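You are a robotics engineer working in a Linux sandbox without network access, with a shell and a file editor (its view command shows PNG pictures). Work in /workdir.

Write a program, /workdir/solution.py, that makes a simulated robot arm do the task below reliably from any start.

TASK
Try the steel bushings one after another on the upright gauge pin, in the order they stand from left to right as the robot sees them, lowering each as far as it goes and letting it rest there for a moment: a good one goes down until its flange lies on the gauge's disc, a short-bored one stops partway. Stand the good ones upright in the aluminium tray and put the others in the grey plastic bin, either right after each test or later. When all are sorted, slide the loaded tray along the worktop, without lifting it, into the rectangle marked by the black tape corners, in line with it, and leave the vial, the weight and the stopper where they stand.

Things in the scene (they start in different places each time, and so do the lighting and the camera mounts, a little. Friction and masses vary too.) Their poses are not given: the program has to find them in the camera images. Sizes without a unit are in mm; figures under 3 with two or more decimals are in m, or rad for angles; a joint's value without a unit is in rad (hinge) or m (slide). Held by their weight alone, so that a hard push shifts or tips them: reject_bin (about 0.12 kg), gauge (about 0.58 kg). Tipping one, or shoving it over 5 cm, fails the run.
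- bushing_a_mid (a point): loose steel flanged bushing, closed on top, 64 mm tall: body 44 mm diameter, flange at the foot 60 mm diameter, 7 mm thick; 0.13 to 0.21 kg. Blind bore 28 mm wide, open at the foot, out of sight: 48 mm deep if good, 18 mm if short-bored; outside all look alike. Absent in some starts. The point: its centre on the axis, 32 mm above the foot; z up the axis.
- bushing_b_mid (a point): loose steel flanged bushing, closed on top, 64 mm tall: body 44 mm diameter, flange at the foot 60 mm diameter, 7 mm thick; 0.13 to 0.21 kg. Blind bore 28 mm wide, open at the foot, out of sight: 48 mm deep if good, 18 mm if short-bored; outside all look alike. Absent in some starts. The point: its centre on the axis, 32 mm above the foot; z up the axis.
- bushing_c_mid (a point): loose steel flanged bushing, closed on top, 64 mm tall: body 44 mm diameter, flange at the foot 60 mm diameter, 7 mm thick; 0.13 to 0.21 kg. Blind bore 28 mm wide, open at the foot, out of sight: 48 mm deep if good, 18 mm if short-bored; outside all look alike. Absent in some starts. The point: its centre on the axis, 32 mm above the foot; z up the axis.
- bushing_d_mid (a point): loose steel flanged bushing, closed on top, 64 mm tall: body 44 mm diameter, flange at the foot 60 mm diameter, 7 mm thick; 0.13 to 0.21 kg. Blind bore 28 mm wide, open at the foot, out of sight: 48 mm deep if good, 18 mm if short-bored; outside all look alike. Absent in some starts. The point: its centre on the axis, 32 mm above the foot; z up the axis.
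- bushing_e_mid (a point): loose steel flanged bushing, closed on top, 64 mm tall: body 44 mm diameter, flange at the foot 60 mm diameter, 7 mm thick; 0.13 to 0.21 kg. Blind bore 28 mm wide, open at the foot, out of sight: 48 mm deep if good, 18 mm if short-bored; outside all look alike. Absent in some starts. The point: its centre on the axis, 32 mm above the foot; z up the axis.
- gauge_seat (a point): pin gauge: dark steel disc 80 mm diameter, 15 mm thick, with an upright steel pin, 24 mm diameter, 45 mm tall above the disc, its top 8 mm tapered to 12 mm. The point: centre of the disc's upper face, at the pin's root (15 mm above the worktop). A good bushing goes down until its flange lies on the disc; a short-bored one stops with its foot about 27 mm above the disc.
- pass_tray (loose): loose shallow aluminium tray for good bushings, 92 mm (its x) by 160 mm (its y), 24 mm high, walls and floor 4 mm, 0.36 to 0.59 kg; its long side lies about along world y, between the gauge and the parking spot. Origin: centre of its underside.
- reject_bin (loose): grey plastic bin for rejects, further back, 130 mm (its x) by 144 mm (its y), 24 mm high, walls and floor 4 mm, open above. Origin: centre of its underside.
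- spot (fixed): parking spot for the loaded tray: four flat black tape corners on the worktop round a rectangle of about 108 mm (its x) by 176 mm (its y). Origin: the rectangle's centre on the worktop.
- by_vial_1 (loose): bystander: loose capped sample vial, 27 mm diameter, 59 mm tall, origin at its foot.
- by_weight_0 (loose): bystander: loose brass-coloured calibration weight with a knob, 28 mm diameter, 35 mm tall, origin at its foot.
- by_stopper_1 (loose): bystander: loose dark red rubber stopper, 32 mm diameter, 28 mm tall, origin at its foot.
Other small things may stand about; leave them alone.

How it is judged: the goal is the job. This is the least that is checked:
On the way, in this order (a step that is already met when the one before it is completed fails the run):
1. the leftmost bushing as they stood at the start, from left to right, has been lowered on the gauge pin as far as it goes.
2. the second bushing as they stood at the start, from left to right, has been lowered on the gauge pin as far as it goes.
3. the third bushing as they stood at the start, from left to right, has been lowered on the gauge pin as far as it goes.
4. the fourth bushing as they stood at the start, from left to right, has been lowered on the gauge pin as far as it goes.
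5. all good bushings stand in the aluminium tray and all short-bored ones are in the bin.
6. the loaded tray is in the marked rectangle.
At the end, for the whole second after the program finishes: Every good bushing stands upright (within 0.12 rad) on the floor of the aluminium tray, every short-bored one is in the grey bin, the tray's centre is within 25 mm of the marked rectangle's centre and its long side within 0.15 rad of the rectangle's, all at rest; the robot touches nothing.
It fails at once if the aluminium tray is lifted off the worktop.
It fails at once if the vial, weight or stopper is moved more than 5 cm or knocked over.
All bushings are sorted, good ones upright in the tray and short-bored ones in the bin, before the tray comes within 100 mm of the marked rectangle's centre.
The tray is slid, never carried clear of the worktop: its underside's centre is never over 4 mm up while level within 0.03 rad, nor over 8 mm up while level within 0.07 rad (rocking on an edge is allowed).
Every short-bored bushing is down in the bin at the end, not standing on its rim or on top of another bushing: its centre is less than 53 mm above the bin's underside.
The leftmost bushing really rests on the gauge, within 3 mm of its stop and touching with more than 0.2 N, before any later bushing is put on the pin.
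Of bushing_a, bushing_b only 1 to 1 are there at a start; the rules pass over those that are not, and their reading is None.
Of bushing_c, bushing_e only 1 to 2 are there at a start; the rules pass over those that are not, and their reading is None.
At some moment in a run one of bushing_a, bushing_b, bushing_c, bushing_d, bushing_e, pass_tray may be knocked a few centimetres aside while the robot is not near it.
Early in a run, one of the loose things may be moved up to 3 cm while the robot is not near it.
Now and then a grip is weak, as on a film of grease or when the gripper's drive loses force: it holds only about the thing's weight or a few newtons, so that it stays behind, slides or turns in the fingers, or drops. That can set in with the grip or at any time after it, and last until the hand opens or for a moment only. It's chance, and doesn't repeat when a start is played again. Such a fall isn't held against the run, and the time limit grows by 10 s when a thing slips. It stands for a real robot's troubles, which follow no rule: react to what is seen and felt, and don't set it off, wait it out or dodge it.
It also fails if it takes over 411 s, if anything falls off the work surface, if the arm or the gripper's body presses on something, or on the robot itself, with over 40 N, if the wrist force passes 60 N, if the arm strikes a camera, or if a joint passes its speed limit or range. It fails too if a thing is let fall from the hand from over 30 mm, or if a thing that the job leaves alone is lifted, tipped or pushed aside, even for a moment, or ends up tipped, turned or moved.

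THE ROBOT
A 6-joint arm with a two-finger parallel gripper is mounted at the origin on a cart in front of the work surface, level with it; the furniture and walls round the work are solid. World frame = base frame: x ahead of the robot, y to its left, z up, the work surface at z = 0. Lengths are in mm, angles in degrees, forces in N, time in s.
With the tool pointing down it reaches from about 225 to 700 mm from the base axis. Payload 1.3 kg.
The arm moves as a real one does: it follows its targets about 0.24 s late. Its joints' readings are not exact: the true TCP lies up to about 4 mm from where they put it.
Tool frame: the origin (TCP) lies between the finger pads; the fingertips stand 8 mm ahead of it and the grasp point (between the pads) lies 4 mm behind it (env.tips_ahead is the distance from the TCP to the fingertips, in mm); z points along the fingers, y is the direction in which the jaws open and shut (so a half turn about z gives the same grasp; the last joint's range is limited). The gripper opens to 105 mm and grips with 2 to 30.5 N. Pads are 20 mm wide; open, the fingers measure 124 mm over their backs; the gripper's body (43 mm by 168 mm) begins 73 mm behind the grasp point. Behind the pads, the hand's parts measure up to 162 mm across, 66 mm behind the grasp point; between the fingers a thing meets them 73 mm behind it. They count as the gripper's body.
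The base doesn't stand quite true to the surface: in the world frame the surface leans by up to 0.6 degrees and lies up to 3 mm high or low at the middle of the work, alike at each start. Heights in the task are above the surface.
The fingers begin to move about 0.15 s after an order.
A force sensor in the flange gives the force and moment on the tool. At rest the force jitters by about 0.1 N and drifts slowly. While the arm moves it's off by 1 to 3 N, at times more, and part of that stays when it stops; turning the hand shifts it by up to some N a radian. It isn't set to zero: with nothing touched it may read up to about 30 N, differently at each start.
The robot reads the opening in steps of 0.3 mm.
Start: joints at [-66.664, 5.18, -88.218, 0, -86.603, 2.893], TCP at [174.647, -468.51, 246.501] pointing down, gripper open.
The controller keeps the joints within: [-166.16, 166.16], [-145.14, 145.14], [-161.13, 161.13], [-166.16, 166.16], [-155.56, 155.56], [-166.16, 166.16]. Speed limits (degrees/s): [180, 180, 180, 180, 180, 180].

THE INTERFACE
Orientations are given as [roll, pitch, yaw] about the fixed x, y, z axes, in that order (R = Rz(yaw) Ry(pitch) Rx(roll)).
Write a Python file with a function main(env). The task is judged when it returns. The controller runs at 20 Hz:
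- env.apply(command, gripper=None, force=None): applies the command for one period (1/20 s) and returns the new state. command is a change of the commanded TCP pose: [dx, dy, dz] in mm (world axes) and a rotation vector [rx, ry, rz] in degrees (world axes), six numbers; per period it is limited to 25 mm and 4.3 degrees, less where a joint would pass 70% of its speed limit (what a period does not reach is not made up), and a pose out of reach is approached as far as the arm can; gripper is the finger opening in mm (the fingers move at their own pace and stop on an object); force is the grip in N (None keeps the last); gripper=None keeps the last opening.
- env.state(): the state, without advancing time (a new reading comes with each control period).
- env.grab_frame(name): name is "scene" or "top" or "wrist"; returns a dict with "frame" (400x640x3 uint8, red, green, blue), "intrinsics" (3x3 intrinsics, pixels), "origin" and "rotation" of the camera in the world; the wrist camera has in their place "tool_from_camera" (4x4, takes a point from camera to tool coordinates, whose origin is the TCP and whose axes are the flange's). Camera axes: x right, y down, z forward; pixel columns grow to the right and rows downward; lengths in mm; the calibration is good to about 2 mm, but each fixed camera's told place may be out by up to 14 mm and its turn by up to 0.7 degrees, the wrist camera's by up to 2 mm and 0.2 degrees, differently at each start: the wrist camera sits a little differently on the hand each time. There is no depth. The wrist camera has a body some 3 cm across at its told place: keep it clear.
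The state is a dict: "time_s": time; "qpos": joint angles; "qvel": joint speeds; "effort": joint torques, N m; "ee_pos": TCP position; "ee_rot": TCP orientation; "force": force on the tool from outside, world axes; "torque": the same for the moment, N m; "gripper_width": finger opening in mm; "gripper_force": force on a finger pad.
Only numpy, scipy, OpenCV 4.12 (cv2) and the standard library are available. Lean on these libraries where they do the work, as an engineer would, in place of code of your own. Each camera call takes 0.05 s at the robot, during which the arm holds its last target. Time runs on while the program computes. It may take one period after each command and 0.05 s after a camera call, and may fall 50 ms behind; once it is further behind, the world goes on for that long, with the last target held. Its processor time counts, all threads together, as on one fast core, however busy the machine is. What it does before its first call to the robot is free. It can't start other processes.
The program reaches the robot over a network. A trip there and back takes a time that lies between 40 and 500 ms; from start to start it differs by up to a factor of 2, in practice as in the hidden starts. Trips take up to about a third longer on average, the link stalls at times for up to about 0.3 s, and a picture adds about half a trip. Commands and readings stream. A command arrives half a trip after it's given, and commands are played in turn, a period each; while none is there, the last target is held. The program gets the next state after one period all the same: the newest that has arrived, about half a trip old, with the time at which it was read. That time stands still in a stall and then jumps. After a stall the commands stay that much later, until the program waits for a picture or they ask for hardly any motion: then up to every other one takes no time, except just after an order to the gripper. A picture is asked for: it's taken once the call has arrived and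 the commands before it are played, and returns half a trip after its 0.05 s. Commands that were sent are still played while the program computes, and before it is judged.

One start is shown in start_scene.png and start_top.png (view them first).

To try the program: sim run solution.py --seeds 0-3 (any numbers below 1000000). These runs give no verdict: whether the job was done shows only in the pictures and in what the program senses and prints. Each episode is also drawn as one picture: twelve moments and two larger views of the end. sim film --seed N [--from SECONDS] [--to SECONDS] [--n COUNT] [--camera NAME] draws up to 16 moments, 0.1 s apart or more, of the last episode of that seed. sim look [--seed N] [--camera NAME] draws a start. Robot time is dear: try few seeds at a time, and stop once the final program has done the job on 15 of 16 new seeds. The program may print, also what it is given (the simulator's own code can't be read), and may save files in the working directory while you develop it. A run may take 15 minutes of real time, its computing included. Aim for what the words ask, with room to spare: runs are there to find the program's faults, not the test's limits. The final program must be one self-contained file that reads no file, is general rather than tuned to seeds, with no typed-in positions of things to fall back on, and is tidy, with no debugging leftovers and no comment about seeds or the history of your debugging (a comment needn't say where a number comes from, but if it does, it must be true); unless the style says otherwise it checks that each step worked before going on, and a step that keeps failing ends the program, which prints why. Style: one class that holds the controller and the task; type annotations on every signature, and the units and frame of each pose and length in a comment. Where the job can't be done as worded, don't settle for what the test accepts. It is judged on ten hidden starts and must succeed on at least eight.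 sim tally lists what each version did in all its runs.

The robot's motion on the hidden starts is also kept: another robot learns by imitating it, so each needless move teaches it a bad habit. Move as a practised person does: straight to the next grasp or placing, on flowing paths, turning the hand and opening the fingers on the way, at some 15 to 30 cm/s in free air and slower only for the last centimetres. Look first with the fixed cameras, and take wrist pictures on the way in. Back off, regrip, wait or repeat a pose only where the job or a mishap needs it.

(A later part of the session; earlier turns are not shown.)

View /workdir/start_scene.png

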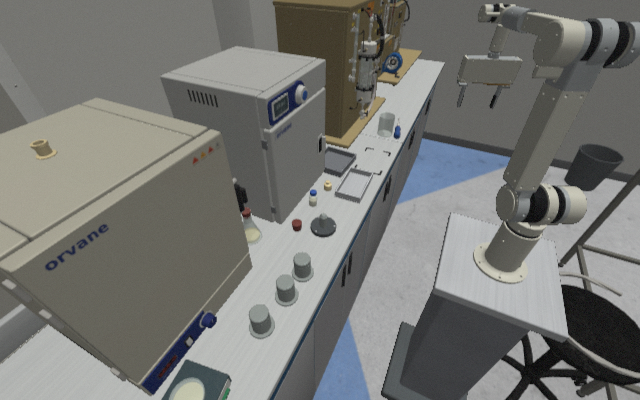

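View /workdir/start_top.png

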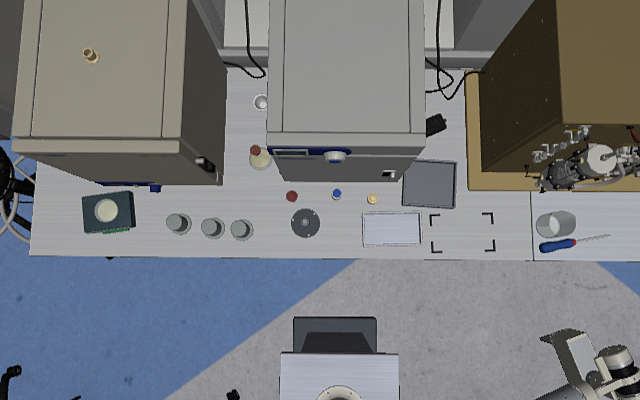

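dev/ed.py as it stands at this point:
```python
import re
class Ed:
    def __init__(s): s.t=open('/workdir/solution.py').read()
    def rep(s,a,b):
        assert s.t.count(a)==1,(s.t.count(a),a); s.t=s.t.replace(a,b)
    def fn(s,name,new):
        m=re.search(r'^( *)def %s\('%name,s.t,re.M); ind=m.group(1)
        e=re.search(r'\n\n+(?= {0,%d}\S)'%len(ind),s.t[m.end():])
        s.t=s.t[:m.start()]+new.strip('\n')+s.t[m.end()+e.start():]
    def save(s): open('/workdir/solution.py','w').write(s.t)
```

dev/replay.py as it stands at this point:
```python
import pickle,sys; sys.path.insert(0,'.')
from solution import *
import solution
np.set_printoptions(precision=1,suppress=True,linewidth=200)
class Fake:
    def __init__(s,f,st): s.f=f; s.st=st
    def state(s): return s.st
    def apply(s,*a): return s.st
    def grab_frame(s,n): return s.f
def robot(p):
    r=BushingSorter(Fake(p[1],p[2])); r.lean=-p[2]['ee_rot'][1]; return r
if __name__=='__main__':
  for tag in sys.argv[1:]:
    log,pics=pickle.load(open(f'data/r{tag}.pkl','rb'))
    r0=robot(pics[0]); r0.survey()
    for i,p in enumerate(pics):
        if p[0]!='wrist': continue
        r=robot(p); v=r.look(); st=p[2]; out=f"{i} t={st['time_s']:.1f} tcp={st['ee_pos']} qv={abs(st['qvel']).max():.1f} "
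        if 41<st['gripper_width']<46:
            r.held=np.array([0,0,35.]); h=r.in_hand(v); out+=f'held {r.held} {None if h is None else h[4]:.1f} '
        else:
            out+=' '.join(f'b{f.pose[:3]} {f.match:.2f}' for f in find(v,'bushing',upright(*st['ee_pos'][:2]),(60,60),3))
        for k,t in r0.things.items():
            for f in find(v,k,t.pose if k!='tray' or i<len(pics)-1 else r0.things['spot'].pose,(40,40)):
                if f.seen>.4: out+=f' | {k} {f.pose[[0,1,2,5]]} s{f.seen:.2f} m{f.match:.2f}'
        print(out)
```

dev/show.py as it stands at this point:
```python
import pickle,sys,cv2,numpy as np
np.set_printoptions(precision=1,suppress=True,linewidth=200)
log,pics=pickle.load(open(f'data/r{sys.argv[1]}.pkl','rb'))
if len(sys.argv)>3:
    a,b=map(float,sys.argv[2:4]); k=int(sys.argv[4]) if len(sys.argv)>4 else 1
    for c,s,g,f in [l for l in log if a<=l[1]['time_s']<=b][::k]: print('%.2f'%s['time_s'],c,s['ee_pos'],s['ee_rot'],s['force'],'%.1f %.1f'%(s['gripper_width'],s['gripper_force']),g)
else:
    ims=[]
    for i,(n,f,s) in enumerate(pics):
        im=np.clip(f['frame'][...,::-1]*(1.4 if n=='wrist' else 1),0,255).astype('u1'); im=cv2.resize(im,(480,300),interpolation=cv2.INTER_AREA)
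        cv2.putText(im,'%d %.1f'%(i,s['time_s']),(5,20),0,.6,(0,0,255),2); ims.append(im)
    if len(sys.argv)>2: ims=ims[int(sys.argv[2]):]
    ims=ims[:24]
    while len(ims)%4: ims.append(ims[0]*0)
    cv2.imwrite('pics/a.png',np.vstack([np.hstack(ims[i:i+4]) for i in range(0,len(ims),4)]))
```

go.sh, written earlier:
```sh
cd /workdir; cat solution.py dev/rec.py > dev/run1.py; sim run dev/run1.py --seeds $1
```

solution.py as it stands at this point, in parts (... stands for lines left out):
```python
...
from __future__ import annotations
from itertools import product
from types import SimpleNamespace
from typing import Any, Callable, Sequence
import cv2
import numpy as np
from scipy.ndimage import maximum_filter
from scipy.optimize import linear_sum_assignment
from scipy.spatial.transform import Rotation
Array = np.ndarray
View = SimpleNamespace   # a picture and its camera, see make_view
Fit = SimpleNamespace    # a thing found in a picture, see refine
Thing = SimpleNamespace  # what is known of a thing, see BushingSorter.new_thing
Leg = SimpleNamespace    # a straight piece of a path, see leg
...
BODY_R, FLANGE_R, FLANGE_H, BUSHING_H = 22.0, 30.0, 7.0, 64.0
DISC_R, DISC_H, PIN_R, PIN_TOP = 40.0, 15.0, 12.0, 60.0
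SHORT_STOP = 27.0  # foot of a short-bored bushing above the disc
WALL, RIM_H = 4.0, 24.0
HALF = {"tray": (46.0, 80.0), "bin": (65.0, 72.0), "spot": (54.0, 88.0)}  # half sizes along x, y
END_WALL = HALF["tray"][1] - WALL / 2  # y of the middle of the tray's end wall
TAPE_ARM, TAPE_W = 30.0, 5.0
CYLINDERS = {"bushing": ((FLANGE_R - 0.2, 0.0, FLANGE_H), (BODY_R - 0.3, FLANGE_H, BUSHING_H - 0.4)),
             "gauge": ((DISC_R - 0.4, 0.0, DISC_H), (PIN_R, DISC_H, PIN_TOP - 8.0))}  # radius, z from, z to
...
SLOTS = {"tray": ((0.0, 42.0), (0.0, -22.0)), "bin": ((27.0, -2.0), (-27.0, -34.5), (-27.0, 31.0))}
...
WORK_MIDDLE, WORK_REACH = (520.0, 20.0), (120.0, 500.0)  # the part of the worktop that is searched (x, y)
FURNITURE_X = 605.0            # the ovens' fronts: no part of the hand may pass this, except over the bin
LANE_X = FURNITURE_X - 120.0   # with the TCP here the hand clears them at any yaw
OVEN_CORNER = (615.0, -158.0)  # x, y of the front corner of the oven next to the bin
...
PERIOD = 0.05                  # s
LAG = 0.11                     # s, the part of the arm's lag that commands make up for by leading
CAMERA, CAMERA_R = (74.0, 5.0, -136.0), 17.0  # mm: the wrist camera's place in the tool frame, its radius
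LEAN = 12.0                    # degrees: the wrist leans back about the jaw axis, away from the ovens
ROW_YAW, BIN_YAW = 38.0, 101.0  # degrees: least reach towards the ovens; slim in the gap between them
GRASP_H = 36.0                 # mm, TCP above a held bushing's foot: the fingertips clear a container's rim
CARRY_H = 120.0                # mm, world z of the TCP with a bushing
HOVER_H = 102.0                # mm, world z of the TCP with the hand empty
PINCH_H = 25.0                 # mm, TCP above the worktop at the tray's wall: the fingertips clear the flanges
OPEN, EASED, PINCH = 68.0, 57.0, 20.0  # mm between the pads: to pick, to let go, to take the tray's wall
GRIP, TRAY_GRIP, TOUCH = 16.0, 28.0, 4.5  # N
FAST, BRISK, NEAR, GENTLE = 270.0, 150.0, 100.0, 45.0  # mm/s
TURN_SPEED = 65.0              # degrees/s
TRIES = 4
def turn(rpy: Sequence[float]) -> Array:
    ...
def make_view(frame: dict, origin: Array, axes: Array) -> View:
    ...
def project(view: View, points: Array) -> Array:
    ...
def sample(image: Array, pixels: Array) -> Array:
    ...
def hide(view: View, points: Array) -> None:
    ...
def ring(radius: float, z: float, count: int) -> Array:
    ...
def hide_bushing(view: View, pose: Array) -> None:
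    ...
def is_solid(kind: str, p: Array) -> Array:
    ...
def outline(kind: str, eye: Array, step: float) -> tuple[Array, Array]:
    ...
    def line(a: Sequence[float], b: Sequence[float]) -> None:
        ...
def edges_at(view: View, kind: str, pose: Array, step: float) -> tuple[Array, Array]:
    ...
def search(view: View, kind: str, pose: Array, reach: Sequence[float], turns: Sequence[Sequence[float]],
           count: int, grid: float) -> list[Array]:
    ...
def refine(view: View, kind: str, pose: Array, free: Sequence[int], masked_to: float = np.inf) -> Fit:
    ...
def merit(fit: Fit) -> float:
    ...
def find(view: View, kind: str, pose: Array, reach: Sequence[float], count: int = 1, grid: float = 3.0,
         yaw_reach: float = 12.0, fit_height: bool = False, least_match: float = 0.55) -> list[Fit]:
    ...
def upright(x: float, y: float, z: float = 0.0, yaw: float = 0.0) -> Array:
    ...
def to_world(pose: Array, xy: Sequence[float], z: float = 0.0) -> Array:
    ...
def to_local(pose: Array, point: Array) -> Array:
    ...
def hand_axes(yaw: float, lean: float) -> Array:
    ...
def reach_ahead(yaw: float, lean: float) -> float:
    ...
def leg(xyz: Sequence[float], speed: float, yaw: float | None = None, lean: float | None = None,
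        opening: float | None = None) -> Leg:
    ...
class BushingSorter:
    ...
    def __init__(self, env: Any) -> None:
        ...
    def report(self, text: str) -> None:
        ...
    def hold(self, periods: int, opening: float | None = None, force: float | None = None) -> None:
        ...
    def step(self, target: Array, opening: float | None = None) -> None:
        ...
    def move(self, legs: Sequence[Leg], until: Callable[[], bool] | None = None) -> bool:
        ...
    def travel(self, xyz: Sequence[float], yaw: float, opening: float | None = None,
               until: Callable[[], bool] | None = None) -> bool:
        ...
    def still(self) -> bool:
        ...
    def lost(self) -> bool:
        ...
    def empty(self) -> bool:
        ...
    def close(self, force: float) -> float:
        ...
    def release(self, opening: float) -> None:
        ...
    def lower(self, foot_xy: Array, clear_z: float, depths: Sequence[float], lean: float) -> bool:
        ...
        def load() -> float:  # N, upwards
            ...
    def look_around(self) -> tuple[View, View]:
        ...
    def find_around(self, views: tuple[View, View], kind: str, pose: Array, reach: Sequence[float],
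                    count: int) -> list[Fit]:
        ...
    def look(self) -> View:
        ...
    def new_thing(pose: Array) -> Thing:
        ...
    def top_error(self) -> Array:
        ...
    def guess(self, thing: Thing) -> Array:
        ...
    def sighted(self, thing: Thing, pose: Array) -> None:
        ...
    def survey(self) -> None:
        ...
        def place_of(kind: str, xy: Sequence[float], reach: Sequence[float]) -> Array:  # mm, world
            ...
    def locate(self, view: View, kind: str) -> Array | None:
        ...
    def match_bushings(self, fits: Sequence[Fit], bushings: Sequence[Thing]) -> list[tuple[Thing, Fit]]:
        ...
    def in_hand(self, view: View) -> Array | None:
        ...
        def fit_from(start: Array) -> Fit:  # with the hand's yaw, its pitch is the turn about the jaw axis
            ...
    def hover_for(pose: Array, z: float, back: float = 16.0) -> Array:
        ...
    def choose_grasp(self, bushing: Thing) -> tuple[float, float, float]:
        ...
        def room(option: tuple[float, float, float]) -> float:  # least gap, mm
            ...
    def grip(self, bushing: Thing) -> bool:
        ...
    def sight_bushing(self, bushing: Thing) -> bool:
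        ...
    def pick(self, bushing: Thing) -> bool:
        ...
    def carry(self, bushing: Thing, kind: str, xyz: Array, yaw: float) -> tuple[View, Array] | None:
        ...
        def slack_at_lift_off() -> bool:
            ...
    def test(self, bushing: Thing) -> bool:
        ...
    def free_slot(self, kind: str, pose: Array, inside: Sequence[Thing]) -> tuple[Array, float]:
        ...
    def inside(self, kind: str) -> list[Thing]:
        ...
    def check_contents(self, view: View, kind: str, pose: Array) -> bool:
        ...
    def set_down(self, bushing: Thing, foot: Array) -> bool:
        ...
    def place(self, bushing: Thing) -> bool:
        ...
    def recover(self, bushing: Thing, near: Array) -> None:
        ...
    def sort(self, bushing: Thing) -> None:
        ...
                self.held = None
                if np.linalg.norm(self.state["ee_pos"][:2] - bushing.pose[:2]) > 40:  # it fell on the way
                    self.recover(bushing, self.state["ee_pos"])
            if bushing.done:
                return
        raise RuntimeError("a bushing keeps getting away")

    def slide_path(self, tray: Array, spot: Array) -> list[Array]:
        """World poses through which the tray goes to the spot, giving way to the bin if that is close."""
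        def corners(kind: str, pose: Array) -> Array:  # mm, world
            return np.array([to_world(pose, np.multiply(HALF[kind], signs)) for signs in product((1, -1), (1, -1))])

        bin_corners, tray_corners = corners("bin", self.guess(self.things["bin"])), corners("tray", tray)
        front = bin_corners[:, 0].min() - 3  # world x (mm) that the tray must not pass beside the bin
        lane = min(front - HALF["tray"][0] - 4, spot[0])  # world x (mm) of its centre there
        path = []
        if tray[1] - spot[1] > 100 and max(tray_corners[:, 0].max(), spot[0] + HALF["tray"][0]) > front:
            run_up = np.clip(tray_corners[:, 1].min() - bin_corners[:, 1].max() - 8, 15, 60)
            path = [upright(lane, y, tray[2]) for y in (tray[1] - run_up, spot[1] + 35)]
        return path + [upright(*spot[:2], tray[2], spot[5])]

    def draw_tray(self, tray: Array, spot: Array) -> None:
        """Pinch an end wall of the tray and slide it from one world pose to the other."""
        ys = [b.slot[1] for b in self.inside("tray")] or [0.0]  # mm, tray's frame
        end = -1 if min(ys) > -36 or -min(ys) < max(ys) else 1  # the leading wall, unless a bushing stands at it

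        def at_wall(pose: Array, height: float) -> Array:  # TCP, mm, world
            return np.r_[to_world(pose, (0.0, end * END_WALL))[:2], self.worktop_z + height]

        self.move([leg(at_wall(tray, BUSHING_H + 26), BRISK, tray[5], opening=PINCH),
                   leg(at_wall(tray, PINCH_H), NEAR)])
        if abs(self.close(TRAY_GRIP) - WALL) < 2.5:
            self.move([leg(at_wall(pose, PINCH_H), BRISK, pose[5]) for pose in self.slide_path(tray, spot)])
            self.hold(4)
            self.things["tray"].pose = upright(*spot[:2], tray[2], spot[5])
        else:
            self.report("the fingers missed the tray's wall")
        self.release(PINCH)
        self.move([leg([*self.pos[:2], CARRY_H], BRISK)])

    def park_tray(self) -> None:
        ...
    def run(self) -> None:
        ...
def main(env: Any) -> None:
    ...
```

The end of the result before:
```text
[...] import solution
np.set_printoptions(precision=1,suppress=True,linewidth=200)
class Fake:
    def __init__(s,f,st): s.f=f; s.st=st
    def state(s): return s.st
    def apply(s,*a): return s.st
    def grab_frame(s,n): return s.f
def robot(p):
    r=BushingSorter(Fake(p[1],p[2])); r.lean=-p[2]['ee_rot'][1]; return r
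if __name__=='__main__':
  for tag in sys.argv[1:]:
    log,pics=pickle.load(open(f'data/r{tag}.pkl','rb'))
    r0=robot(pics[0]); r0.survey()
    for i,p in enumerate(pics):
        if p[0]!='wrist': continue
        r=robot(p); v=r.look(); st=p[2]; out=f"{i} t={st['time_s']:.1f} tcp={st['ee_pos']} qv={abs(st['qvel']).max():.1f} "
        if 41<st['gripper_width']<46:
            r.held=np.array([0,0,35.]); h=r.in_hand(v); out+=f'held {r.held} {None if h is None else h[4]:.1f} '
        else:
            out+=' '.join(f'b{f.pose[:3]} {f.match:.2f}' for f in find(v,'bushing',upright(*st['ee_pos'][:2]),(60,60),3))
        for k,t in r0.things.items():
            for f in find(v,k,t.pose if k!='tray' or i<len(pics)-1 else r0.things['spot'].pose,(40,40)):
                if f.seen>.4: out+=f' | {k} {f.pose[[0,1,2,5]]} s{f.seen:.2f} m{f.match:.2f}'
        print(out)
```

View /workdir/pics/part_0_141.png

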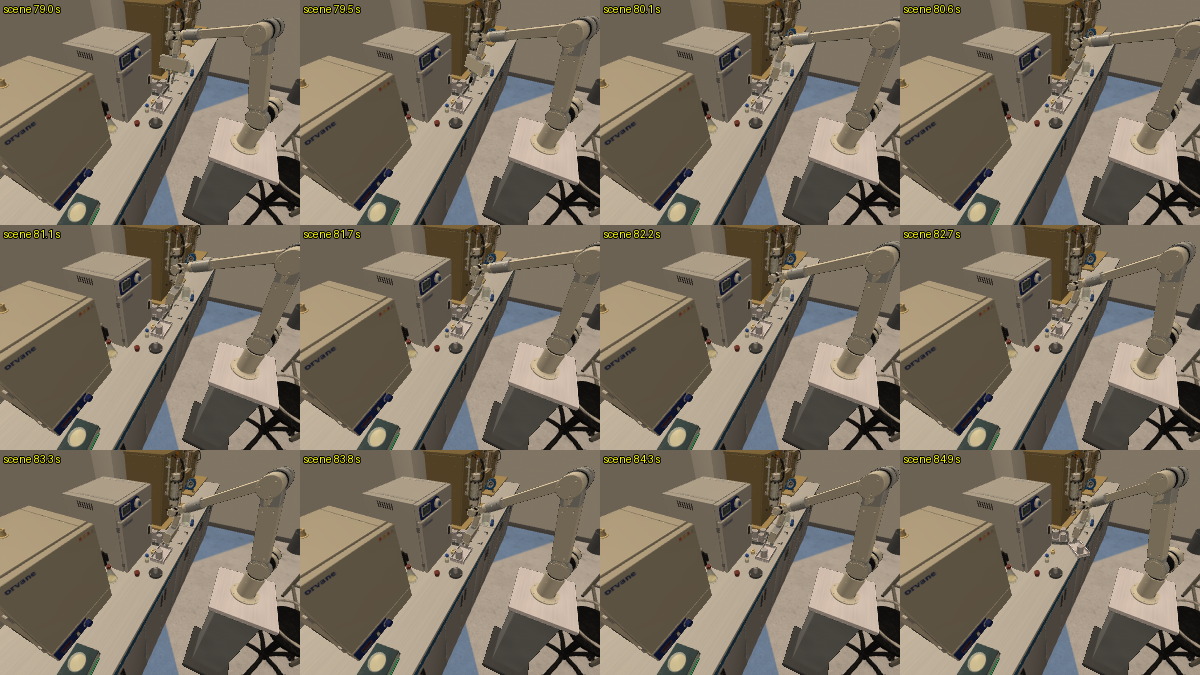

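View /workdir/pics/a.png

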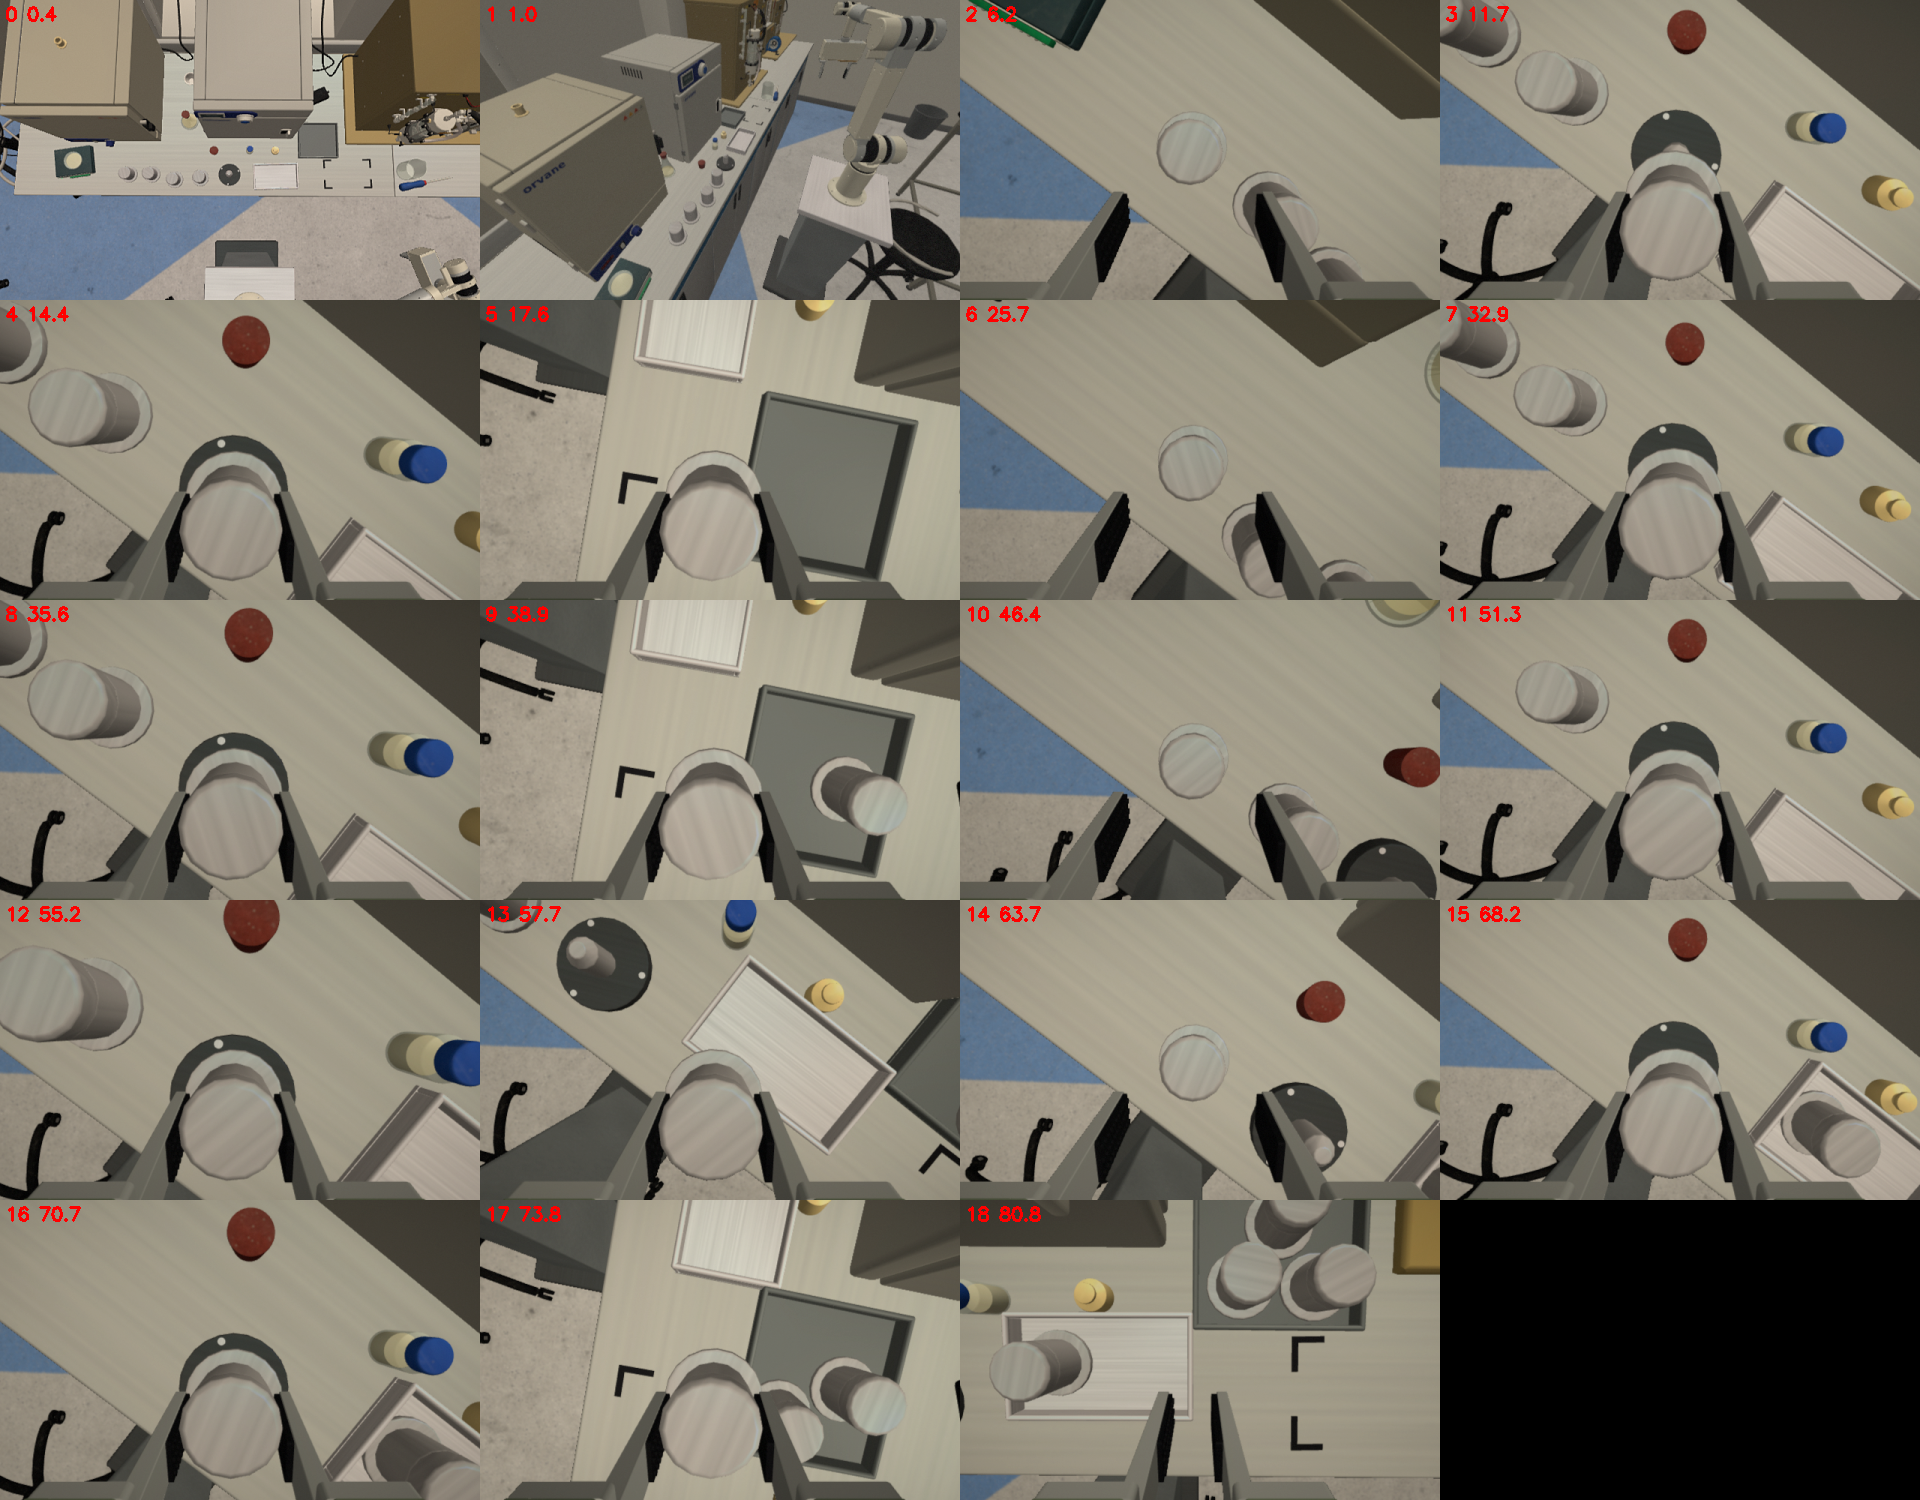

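```bash
cd /workdir && cat > dev/p9.py <<'EOF'
from ed import Ed
e=Ed()
s=open('solution.py').read()
a=s.index('    def slide_path('); b=s.index('    def draw_tray(')
s=s[:a]+'''    def slide_path(self, tray: Array, spot: Array) -> list[tuple[Array, float]]:
        """World poses, with speeds (mm/s), through which the tray goes to the spot without touching the bin."""
        def corners(kind: str, pose: Array) -> Array:  # mm, world
            return np.array([to_world(pose, np.multiply(HALF[kind], signs)) for signs in product((1, -1), (1, -1))])

        bin_corners, tray_corners = corners("bin", self.guess(self.things["bin"])), corners("tray", tray)
        front = bin_corners[:, 0].min() - 5  # world x (mm) that the tray must not pass beside the bin
        lane = min(front - HALF["tray"][0] - 4, spot[0])  # world x (mm) of its centre there
        path = []
        if tray[1] - spot[1] > 100 and max(tray_corners[:, 0].max(), spot[0] + HALF["tray"][0]) > front:
            gap = tray_corners[:, 1].min() - bin_corners[:, 1].max()  # mm until the tray is abreast of the bin
            # A tray that stands behind the bin's front must be in the lane before it gets to the bin's corner.
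            blocked = tray_corners[:, 0].max() > front and gap > -2 * WALL
            run_up = np.clip(gap - 16, -12, 60) if blocked else 40.0
            path = [(upright(lane, tray[1] - run_up, tray[2]), GENTLE if run_up < 30 else BRISK),
                    (upright(lane, spot[1] + 35, tray[2]), BRISK)]
        return path + [(upright(*spot[:2], tray[2], spot[5]), BRISK)]

'''+s[b:]
s=s.replace("self.move([leg(at_wall(pose, PINCH_H), BRISK, pose[5]) for pose in self.slide_path(tray, spot)])","self.move([leg(at_wall(pose, PINCH_H), speed, pose[5]) for pose, speed in self.slide_path(tray, spot)])")
open('solution.py','w').write(s)
EOF
PYTHONPATH=dev python3 dev/p9.py; awk 'length>120' solution.py; bash dev/go.sh 141 | tail -20; python3 dev/replay.py 5832 | tail -4
```

```text
seed 141: ran (87.36 s, 0.53 s of it while the program computed)
  peaks (forces smoothed over 0.04 s; joint_speed as a share of its limit): {'wrist_N': 8.04, 'joint_speed': 0.49}
  printed:
    REC 5832
      14.4 s  stopped 26.7 mm above the disc
      21.2 s  bushing 1 of 4 is in the bin
      33.4 s  stopped 27.1 mm above the disc
      39.6 s  bushing 2 of 4 is in the bin
      52.7 s  stopped 0.0 mm above the disc
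      58.0 s  bushing 3 of 4 is in the tray
      67.5 s  stopped 26.9 mm above the disc
      74.0 s  bushing 4 of 4 is in the bin
      85.7 s  the tray is parked, 3.4 mm and 0.1 degrees off
seed 141 drawn, picture: /workdir/pics/film_152_141.png
1 run
16 t=67.5 tcp=[478.   71.6  74.2] qv=0.2 held [-7.8  1.  33.4] 0.9 
17 t=70.7 tcp=[ 518.8 -266.5  120.8] qv=0.4 held [-7.3  1.  33.5] 0.6  | tray [ 498.4 -104.6    0.     3.4] s0.44 m0.96 | bin [ 608.9 -255.     0.     0. ] s0.64 m0.79
18 t=77.7 tcp=[ 464.3 -176.9  121.3] qv=0.4  | tray [ 494.5 -101.2    0.     3.3] s0.96 m0.84 | spot [ 482.9 -362.1    0.     1.2] s0.50 m0.99
19 t=85.7 tcp=[ 484.1 -440.7  120. ] qv=0.1  | tray [ 484.2 -359.6    0.     1.3] s0.92 m0.69 | spot [ 482.9 -351.3    0.     1.2] s0.94 m0.72
```

```bash
cd /workdir && cat > dev/inj2.py <<'EOF'

def _run(self):
    self.survey()
    for b in self.bushings[-2:][::-1]:
        self.sight_bushing(b); self.worktop_z=b.pose[2]; b.home='tray'
        assert self.pick(b) and self.place(b); b.done=True
    tray=self.guess(self.things['tray'])
    self.travel([*to_world(tray,(10,-END_WALL))[:2],CARRY_H],tray[5],PINCH)
    v=self.look(); tray=self.locate(v,'tray'); bn=self.locate(v,'bin'); print('tray',tray,'bin',bn)
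    c=np.array([to_world(bn,np.multiply(HALF['bin'],s)) for s in product((1,-1),(1,-1))])
    goal=upright(c[:,0].min()-46+14,c[:,1].max()+80+5)
    sp=self.slide_path; self.slide_path=lambda t,s:[(upright(goal[0],goal[1]+10),GENTLE),(goal,GENTLE)]
    self.draw_tray(tray,goal); self.slide_path=sp
    v=self.look(); print('goal',goal,'got',self.locate(v,'tray'),self.locate(v,'bin')); self.report('park')
    self.park_tray(); self.travel([500,-280,CARRY_H+20],0); print('bin',self.locate(self.look(),'bin'))
BushingSorter.run=_run
EOF
cat solution.py dev/inj2.py dev/rec.py > dev/run_i2.py; sim run dev/run_i2.py --seeds 141,117
```

```text
seed 141: ran (47.49 s, 0.72 s of it while the program computed)
  peaks (forces smoothed over 0.04 s; joint_speed as a share of its limit): {'wrist_N': 11.47, 'joint_speed': 0.33}
  printed:
    REC 5832
    tray [471.3 -96.3  -1.3   0.    0.    1.5] bin [ 605.2 -253.1    2.2    0.     0.     0.3]
    goal [507.9 -95.8   0.    0.    0.    0. ] got [507.8 -94.8   0.    0.    0.    0.2] [ 605.2 -253.3    3.7    0.     0.     0.2]
      34.2 s  park
      43.9 s  the tray is parked, 3.3 mm and 0.0 degrees off
    bin [ 604.9 -254.2    2.     0.     0.     0. ]
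seed 117: ran (51.93 s, 0.57 s of it while the program computed)
  peaks (forces smoothed over 0.04 s; joint_speed as a share of its limit): {'wrist_N': 8.39, 'joint_speed': 0.35}
  printed:
    REC 5282
    tray [ 472.7 -109.7   -2.5    0.     0.     2.3] bin [ 613.2 -270.7   -0.6    0.     0.    -4.3]
    goal [ 511. -109.    0.    0.    0.    0.] got [ 510.6 -108.9   -2.7    0.     0.    -0.2] [ 613.1 -270.     1.7    0.     0.    -4.3]
      38.6 s  park
      48.5 s  the tray is parked, 3.3 mm and 0.0 degrees off
    bin [ 612.5 -271.2   -0.5    0.     0.    -4.4]
seed 117 drawn, picture: /workdir/pics/film_154_117.png
seed 141 drawn, picture: /workdir/pics/film_154_141.png
2 run
```

```bash
cd /workdir && sim film --seed 141 --from 38.6 --to 41.4 --n 12 --camera top
```

```text
picture: /workdir/pics/part_1_141.png
```

View /workdir/pics/part_1_141.png

```bash
cd /workdir && python3 dev/show.py 5832 37.5 43 3
```

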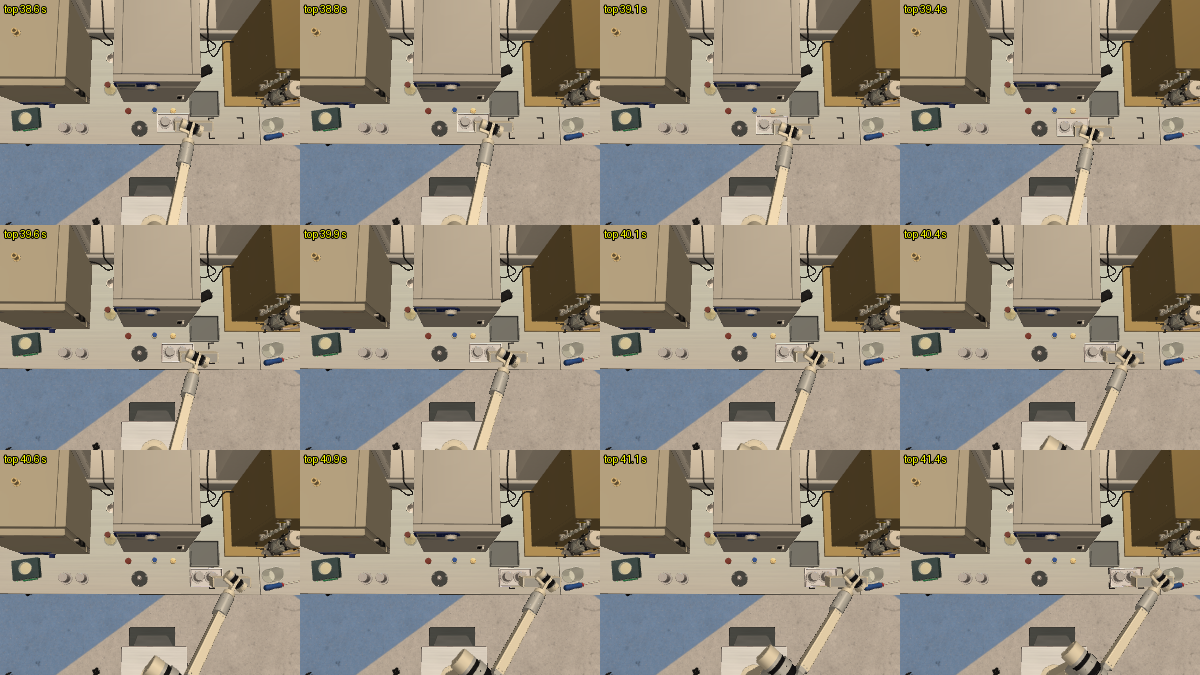

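```text
37.52 [ 508.3 -173.1   20.9] [ 508.1 -173.    24.2] [-180.   -11.9    0.1] [  6.5 -15.3  -0.3] 20.0 0.0 0.0
37.67 [ 508.3 -173.1   20.9] [ 508.2 -173.1   21. ] [-180.   -12.     0.1] [  5.6 -15.3  -0.3] 20.0 0.0 0.0
37.73 [ 508.3 -173.1   20.9] [ 508.4 -173.1   21. ] [180.  -12.    0.1] [  5.6 -15.   -0. ] 20.0 0.0 0.0
37.99 [ 508.3 -173.1   20.9] [ 508.6 -172.9   21. ] [-180.   -12.     0.2] [  5.  -15.7   0.7] 3.9 28.0 0.0
38.14 [ 506.7 -172.4   20.9] [ 508.6 -172.9   21. ] [-180.   -12.     0.2] [  4.9 -15.5   0.9] 3.9 28.0 0.0
38.29 [ 500.4 -169.9   20.9] [ 508.6 -172.9   21. ] [-180.   -12.     0.2] [  4.8 -15.6   0.9] 3.9 28.0 0.0
38.44 [ 493.4 -167.1   20.9] [ 508.6 -172.9   21. ] [-180.   -12.     0.2] [  5.3 -15.5   0.9] 3.9 28.0 0.0
38.58 [ 487.2 -164.6   20.9] [ 508.6 -172.9   21. ] [-180.   -12.     0.2] [  5.1 -15.5   2.6] 3.9 28.0 0.0
38.66 [ 482.6 -168.7   20.9] [ 508.6 -172.9   21. ] [-180.   -12.     0.2] [  4.8 -15.2   5.4] 3.9 28.0 0.0
38.88 [ 482.7 -191.    20.9] [ 505.4 -172.    21. ] [180.  -12.2   0.1] [  8.8 -16.4   4.4] 3.9 28.1 0.0
39.03 [ 483.5 -216.3   20.9] [ 498.4 -169.2   21. ] [180.  -12.1   0. ] [  8.4 -16.6   4.6] 3.9 28.0 0.0
39.19 [ 483.5 -238.5   20.9] [ 491.9 -166.7   21. ] [-180.   -12.1   -0. ] [  8.9 -15.5   4.2] 3.9 28.0 0.0
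39.33 [ 483.5 -260.7   20.9] [ 487.9 -166.7   21.1] [-180.   -12.1    0.1] [  8.2 -12.3   5.7] 3.9 28.0 0.0
39.46 [ 483.5 -282.9   20.9] [ 484.6 -175.4   21.1] [-180.   -12.1    0.3] [  7.  -11.6   5. ] 3.9 28.0 0.0
39.60 [ 483.5 -305.1   20.9] [ 483.4 -193.5   21.2] [180.  -12.    0.3] [  5.7 -12.5   4.2] 3.9 28.0 0.0
39.68 [ 483.5 -327.3   20.9] [ 483.4 -204.2   21.2] [-180.   -12.     0.3] [  6.8 -12.3   5.2] 3.9 28.0 0.0
39.91 [ 483.5 -349.5   20.9] [ 483.7 -235.    21.3] [-180.   -12.     0.3] [  6.  -12.9   5.3] 3.9 28.0 0.0
40.05 [ 483.5 -371.7   20.9] [ 483.8 -255.5   21.3] [-180.   -12.     0.3] [  5.7 -12.1   4.8] 3.9 28.0 0.0
40.14 [ 483.5 -393.9   20.9] [ 483.9 -268.9   21.4] [-180.   -12.     0.3] [  6.1 -12.9   4.9] 3.9 28.0 0.0
40.38 [ 483.7 -415.7   20.9] [ 484.1 -303.3   21.5] [-180.   -12.     0.3] [  6.1 -11.9   5.1] 3.9 28.0 0.0
40.47 [ 484.6 -436.3   20.9] [ 484.2 -316.8   21.5] [-180.   -12.     0.3] [  6.5 -12.3   5.9] 3.9 28.0 0.0
40.67 [ 485.2 -446.3   20.9] [ 484.4 -346.3   21.6] [-180.   -12.     0.3] [  6.3 -11.8   5.8] 3.9 28.0 0.0
40.79 [ 485.1 -443.4   20.9] [ 484.6 -364.8   21.6] [-180.   -12.     0.3] [  5.5 -12.7   5.3] 3.9 28.0 0.0
40.98 [ 485.  -442.2   20.9] [ 484.9 -393.    21.7] [-180.   -12.     0.3] [  7.1 -13.    5.4] 3.9 28.0 0.0
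41.14 [ 485.  -442.2   20.9] [ 485.5 -415.5   21.8] [-180.   -12.     0.7] [  6.3 -12.2   5.1] 3.9 28.0 0.0
41.28 [ 485.  -442.2   20.9] [ 486.1 -431.4   21.8] [180.  -12.    1.1] [  6.1 -12.5   5.6] 3.9 28.0 20.0
41.41 [ 485.  -442.2   20.9] [ 486.3 -437.5   21.8] [180.  -12.    1.3] [  6.5 -12.5   5.7] 3.9 28.0 20.0
41.59 [ 485.  -442.2   20.9] [ 486.3 -438.5   21.8] [-180.   -12.     1.4] [  6.1 -11.8   5.7] 3.9 28.0 20.0
41.73 [ 485.  -442.2   20.9] [ 485.6 -438.4   20.7] [-179.9  -11.9    1.4] [  6.  -14.7  -0.3] 10.0 0.0 20.0
41.80 [ 485.  -442.2   20.9] [ 484.8 -438.8   19.4] [-179.8  -11.9    1.3] [  6.2 -14.5  -0.7] 17.5 0.0 20.0
42.02 [ 485.  -442.2   26.6] [ 484.3 -440.8   19.4] [-179.9  -11.9    1.1] [  6.5 -15.   -0.9] 20.0 0.0 20.0
42.14 [ 485.  -442.2   48. ] [ 484.7 -441.6   20.2] [-179.9  -12.     1.1] [  6.4 -15.3  -0.9] 20.0 0.0 20.0
42.33 [ 485.  -442.2   72. ] [ 484.9 -442.    20.6] [-180.   -12.     1.1] [  6.5 -15.   -0.6] 20.0 0.0 20.0
42.44 [ 485.  -442.2   93.3] [ 484.9 -442.    20.7] [-180.   -12.     1.1] [  6.6 -15.3  -0.7] 20.0 0.0 20.0
42.62 [ 485.  -442.2  114.2] [ 483.8 -441.    22.1] [-179.7  -11.7    1.2] [  5.8 -15.5  -1. ] 20.0 0.0 20.0
42.67 [ 485.  -442.2  124.5] [ 483.5 -440.7   25.3] [-179.6  -11.6    1.1] [  6.  -15.3  -0.9] 20.0 0.0 20.0
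42.88 [ 485.  -442.2  121.6] [ 485.  -442.2   53.9] [-179.9  -11.9    1.2] [  7.5 -14.7  -1.2] 20.0 0.0 20.0
```

```bash
cd /workdir && python3 -m pyflakes solution.py; sim run solution.py --seeds 200-207
```

```text
seed 200: ran (98.65 s, 0.66 s of it while the program computed)
  peaks (forces smoothed over 0.04 s; joint_speed as a share of its limit): {'wrist_N': 8.61, 'joint_speed': 0.46}
  printed:
      17.3 s  stopped -0.1 mm above the disc
      17.3 s  it does not sit right in the fingers: taking a fresh grip
      27.1 s  bushing 1 of 4 is in the tray
      39.4 s  stopped 27.1 mm above the disc
      46.5 s  bushing 2 of 4 is in the bin
      60.7 s  stopped -0.0 mm above the disc
      67.0 s  bushing 3 of 4 is in the tray
      78.4 s  stopped 27.0 mm above the disc
      85.4 s  bushing 4 of 4 is in the bin
      96.9 s  the tray is parked, 2.1 mm and 0.0 degrees off
seed 201: ran (91.78 s, 0.66 s of it while the program computed)
  peaks (forces smoothed over 0.04 s; joint_speed as a share of its limit): {'wrist_N': 8.41, 'joint_speed': 0.48}
  printed:
      16.3 s  stopped -0.1 mm above the disc
      21.7 s  bushing 1 of 4 is in the tray
      33.5 s  stopped 26.8 mm above the disc
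      33.5 s  it does not sit right in the fingers: taking a fresh grip
      42.6 s  bushing 2 of 4 is in the bin
      56.2 s  stopped 0.1 mm above the disc
      61.9 s  bushing 3 of 4 is in the tray
      72.4 s  stopped 27.0 mm above the disc
      79.0 s  bushing 4 of 4 is in the bin
      90.3 s  the tray is parked, 3.5 mm and 0.4 degrees off
seed 202: ran (71.85 s, 0.54 s of it while the program computed)
  peaks (forces smoothed over 0.04 s; joint_speed as a share of its limit): {'wrist_N': 8.47, 'joint_speed': 0.47}
  printed:
      15.1 s  stopped 26.1 mm above the disc
      22.2 s  bushing 1 of 3 is in the bin
      35.0 s  stopped 26.9 mm above the disc
      41.6 s  bushing 2 of 3 is in the bin
      55.0 s  stopped -0.0 mm above the disc
      60.6 s  bushing 3 of 3 is in the tray
      70.3 s  the tray is parked, 3.4 mm and 0.1 degrees off
seed 203: ran (74.36 s, 0.77 s of it while the program computed)
  peaks (forces smoothed over 0.04 s; joint_speed as a share of its limit): {'wrist_N': 11.81, 'joint_speed': 0.46}
  printed:
      17.1 s  stopped -1.1 mm above the disc
      24.9 s  bushing 1 of 3 is in the tray
      37.5 s  stopped -0.1 mm above the disc
      43.6 s  bushing 2 of 3 is in the tray
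      54.2 s  stopped 27.1 mm above the disc
      61.2 s  bushing 3 of 3 is in the bin
      72.8 s  the tray is parked, 2.5 mm and 0.2 degrees off
seed 204: ran (65.97 s, 0.78 s of it while the program computed)
  peaks (forces smoothed over 0.04 s; joint_speed as a share of its limit): {'wrist_N': 9.06, 'joint_speed': 0.45}
  printed:
      14.8 s  stopped -0.4 mm above the disc
      20.1 s  bushing 1 of 3 is in the tray
      30.6 s  stopped 27.0 mm above the disc
      37.0 s  bushing 2 of 3 is in the bin
      49.2 s  stopped -0.1 mm above the disc
      54.5 s  bushing 3 of 3 is in the tray
      64.5 s  the tray is parked, 3.3 mm and 0.2 degrees off
seed 205: ran (73.57 s, 0.86 s of it while the program computed)
  peaks (forces smoothed over 0.04 s; joint_speed as a share of its limit): {'wrist_N': 9.22, 'joint_speed': 0.46}
  printed:
      16.8 s  stopped -0.3 mm above the disc
      22.7 s  bushing 1 of 3 is in the tray
      35.4 s  stopped 0.0 mm above the disc
      41.3 s  bushing 2 of 3 is in the tray
      51.9 s  stopped 26.8 mm above the disc
      59.3 s  bushing 3 of 3 is in the bin
      71.9 s  the tray is parked, 3.5 mm and 0.1 degrees off
seed 206: ran (86.73 s, 0.81 s of it while the program computed)
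  peaks (forces smoothed over 0.04 s; joint_speed as a share of its limit): {'wrist_N': 8.04, 'joint_speed': 0.47}
  printed:
      14.5 s  stopped 26.2 mm above the disc
      21.4 s  bushing 1 of 4 is in the bin
      33.7 s  stopped 27.1 mm above the disc
      40.1 s  bushing 2 of 4 is in the bin
      52.9 s  stopped 0.1 mm above the disc
      58.2 s  bushing 3 of 4 is in the tray
      68.1 s  stopped 26.8 mm above the disc
      74.4 s  bushing 4 of 4 is in the bin
      85.2 s  the tray is parked, 2.2 mm and 0.1 degrees off
seed 207: ran (71.09 s, 0.56 s of it while the program computed)
  peaks (forces smoothed over 0.04 s; joint_speed as a share of its limit): {'wrist_N': 7.94, 'joint_speed': 0.47}
  printed:
      14.8 s  stopped 27.0 mm above the disc
      21.7 s  bushing 1 of 3 is in the bin
      34.2 s  stopped 27.1 mm above the disc
      41.0 s  bushing 2 of 3 is in the bin
      54.0 s  stopped 0.1 mm above the disc
      59.7 s  bushing 3 of 3 is in the tray
      69.4 s  the tray is parked, 2.8 mm and 0.0 degrees off
seed 200 drawn, picture: /workdir/pics/film_162_200.png
seed 201 drawn, picture: /workdir/pics/film_162_201.png
seed 202 drawn, picture: /workdir/pics/film_162_202.png
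seed 203 drawn, picture: /workdir/pics/film_162_203.png
seed 204 drawn, picture: /workdir/pics/film_162_204.png
seed 205 drawn, picture: /workdir/pics/film_162_205.png
seed 206 drawn, picture: /workdir/pics/film_162_206.png
seed 207 drawn, picture: /workdir/pics/film_162_207.png
8 run
```

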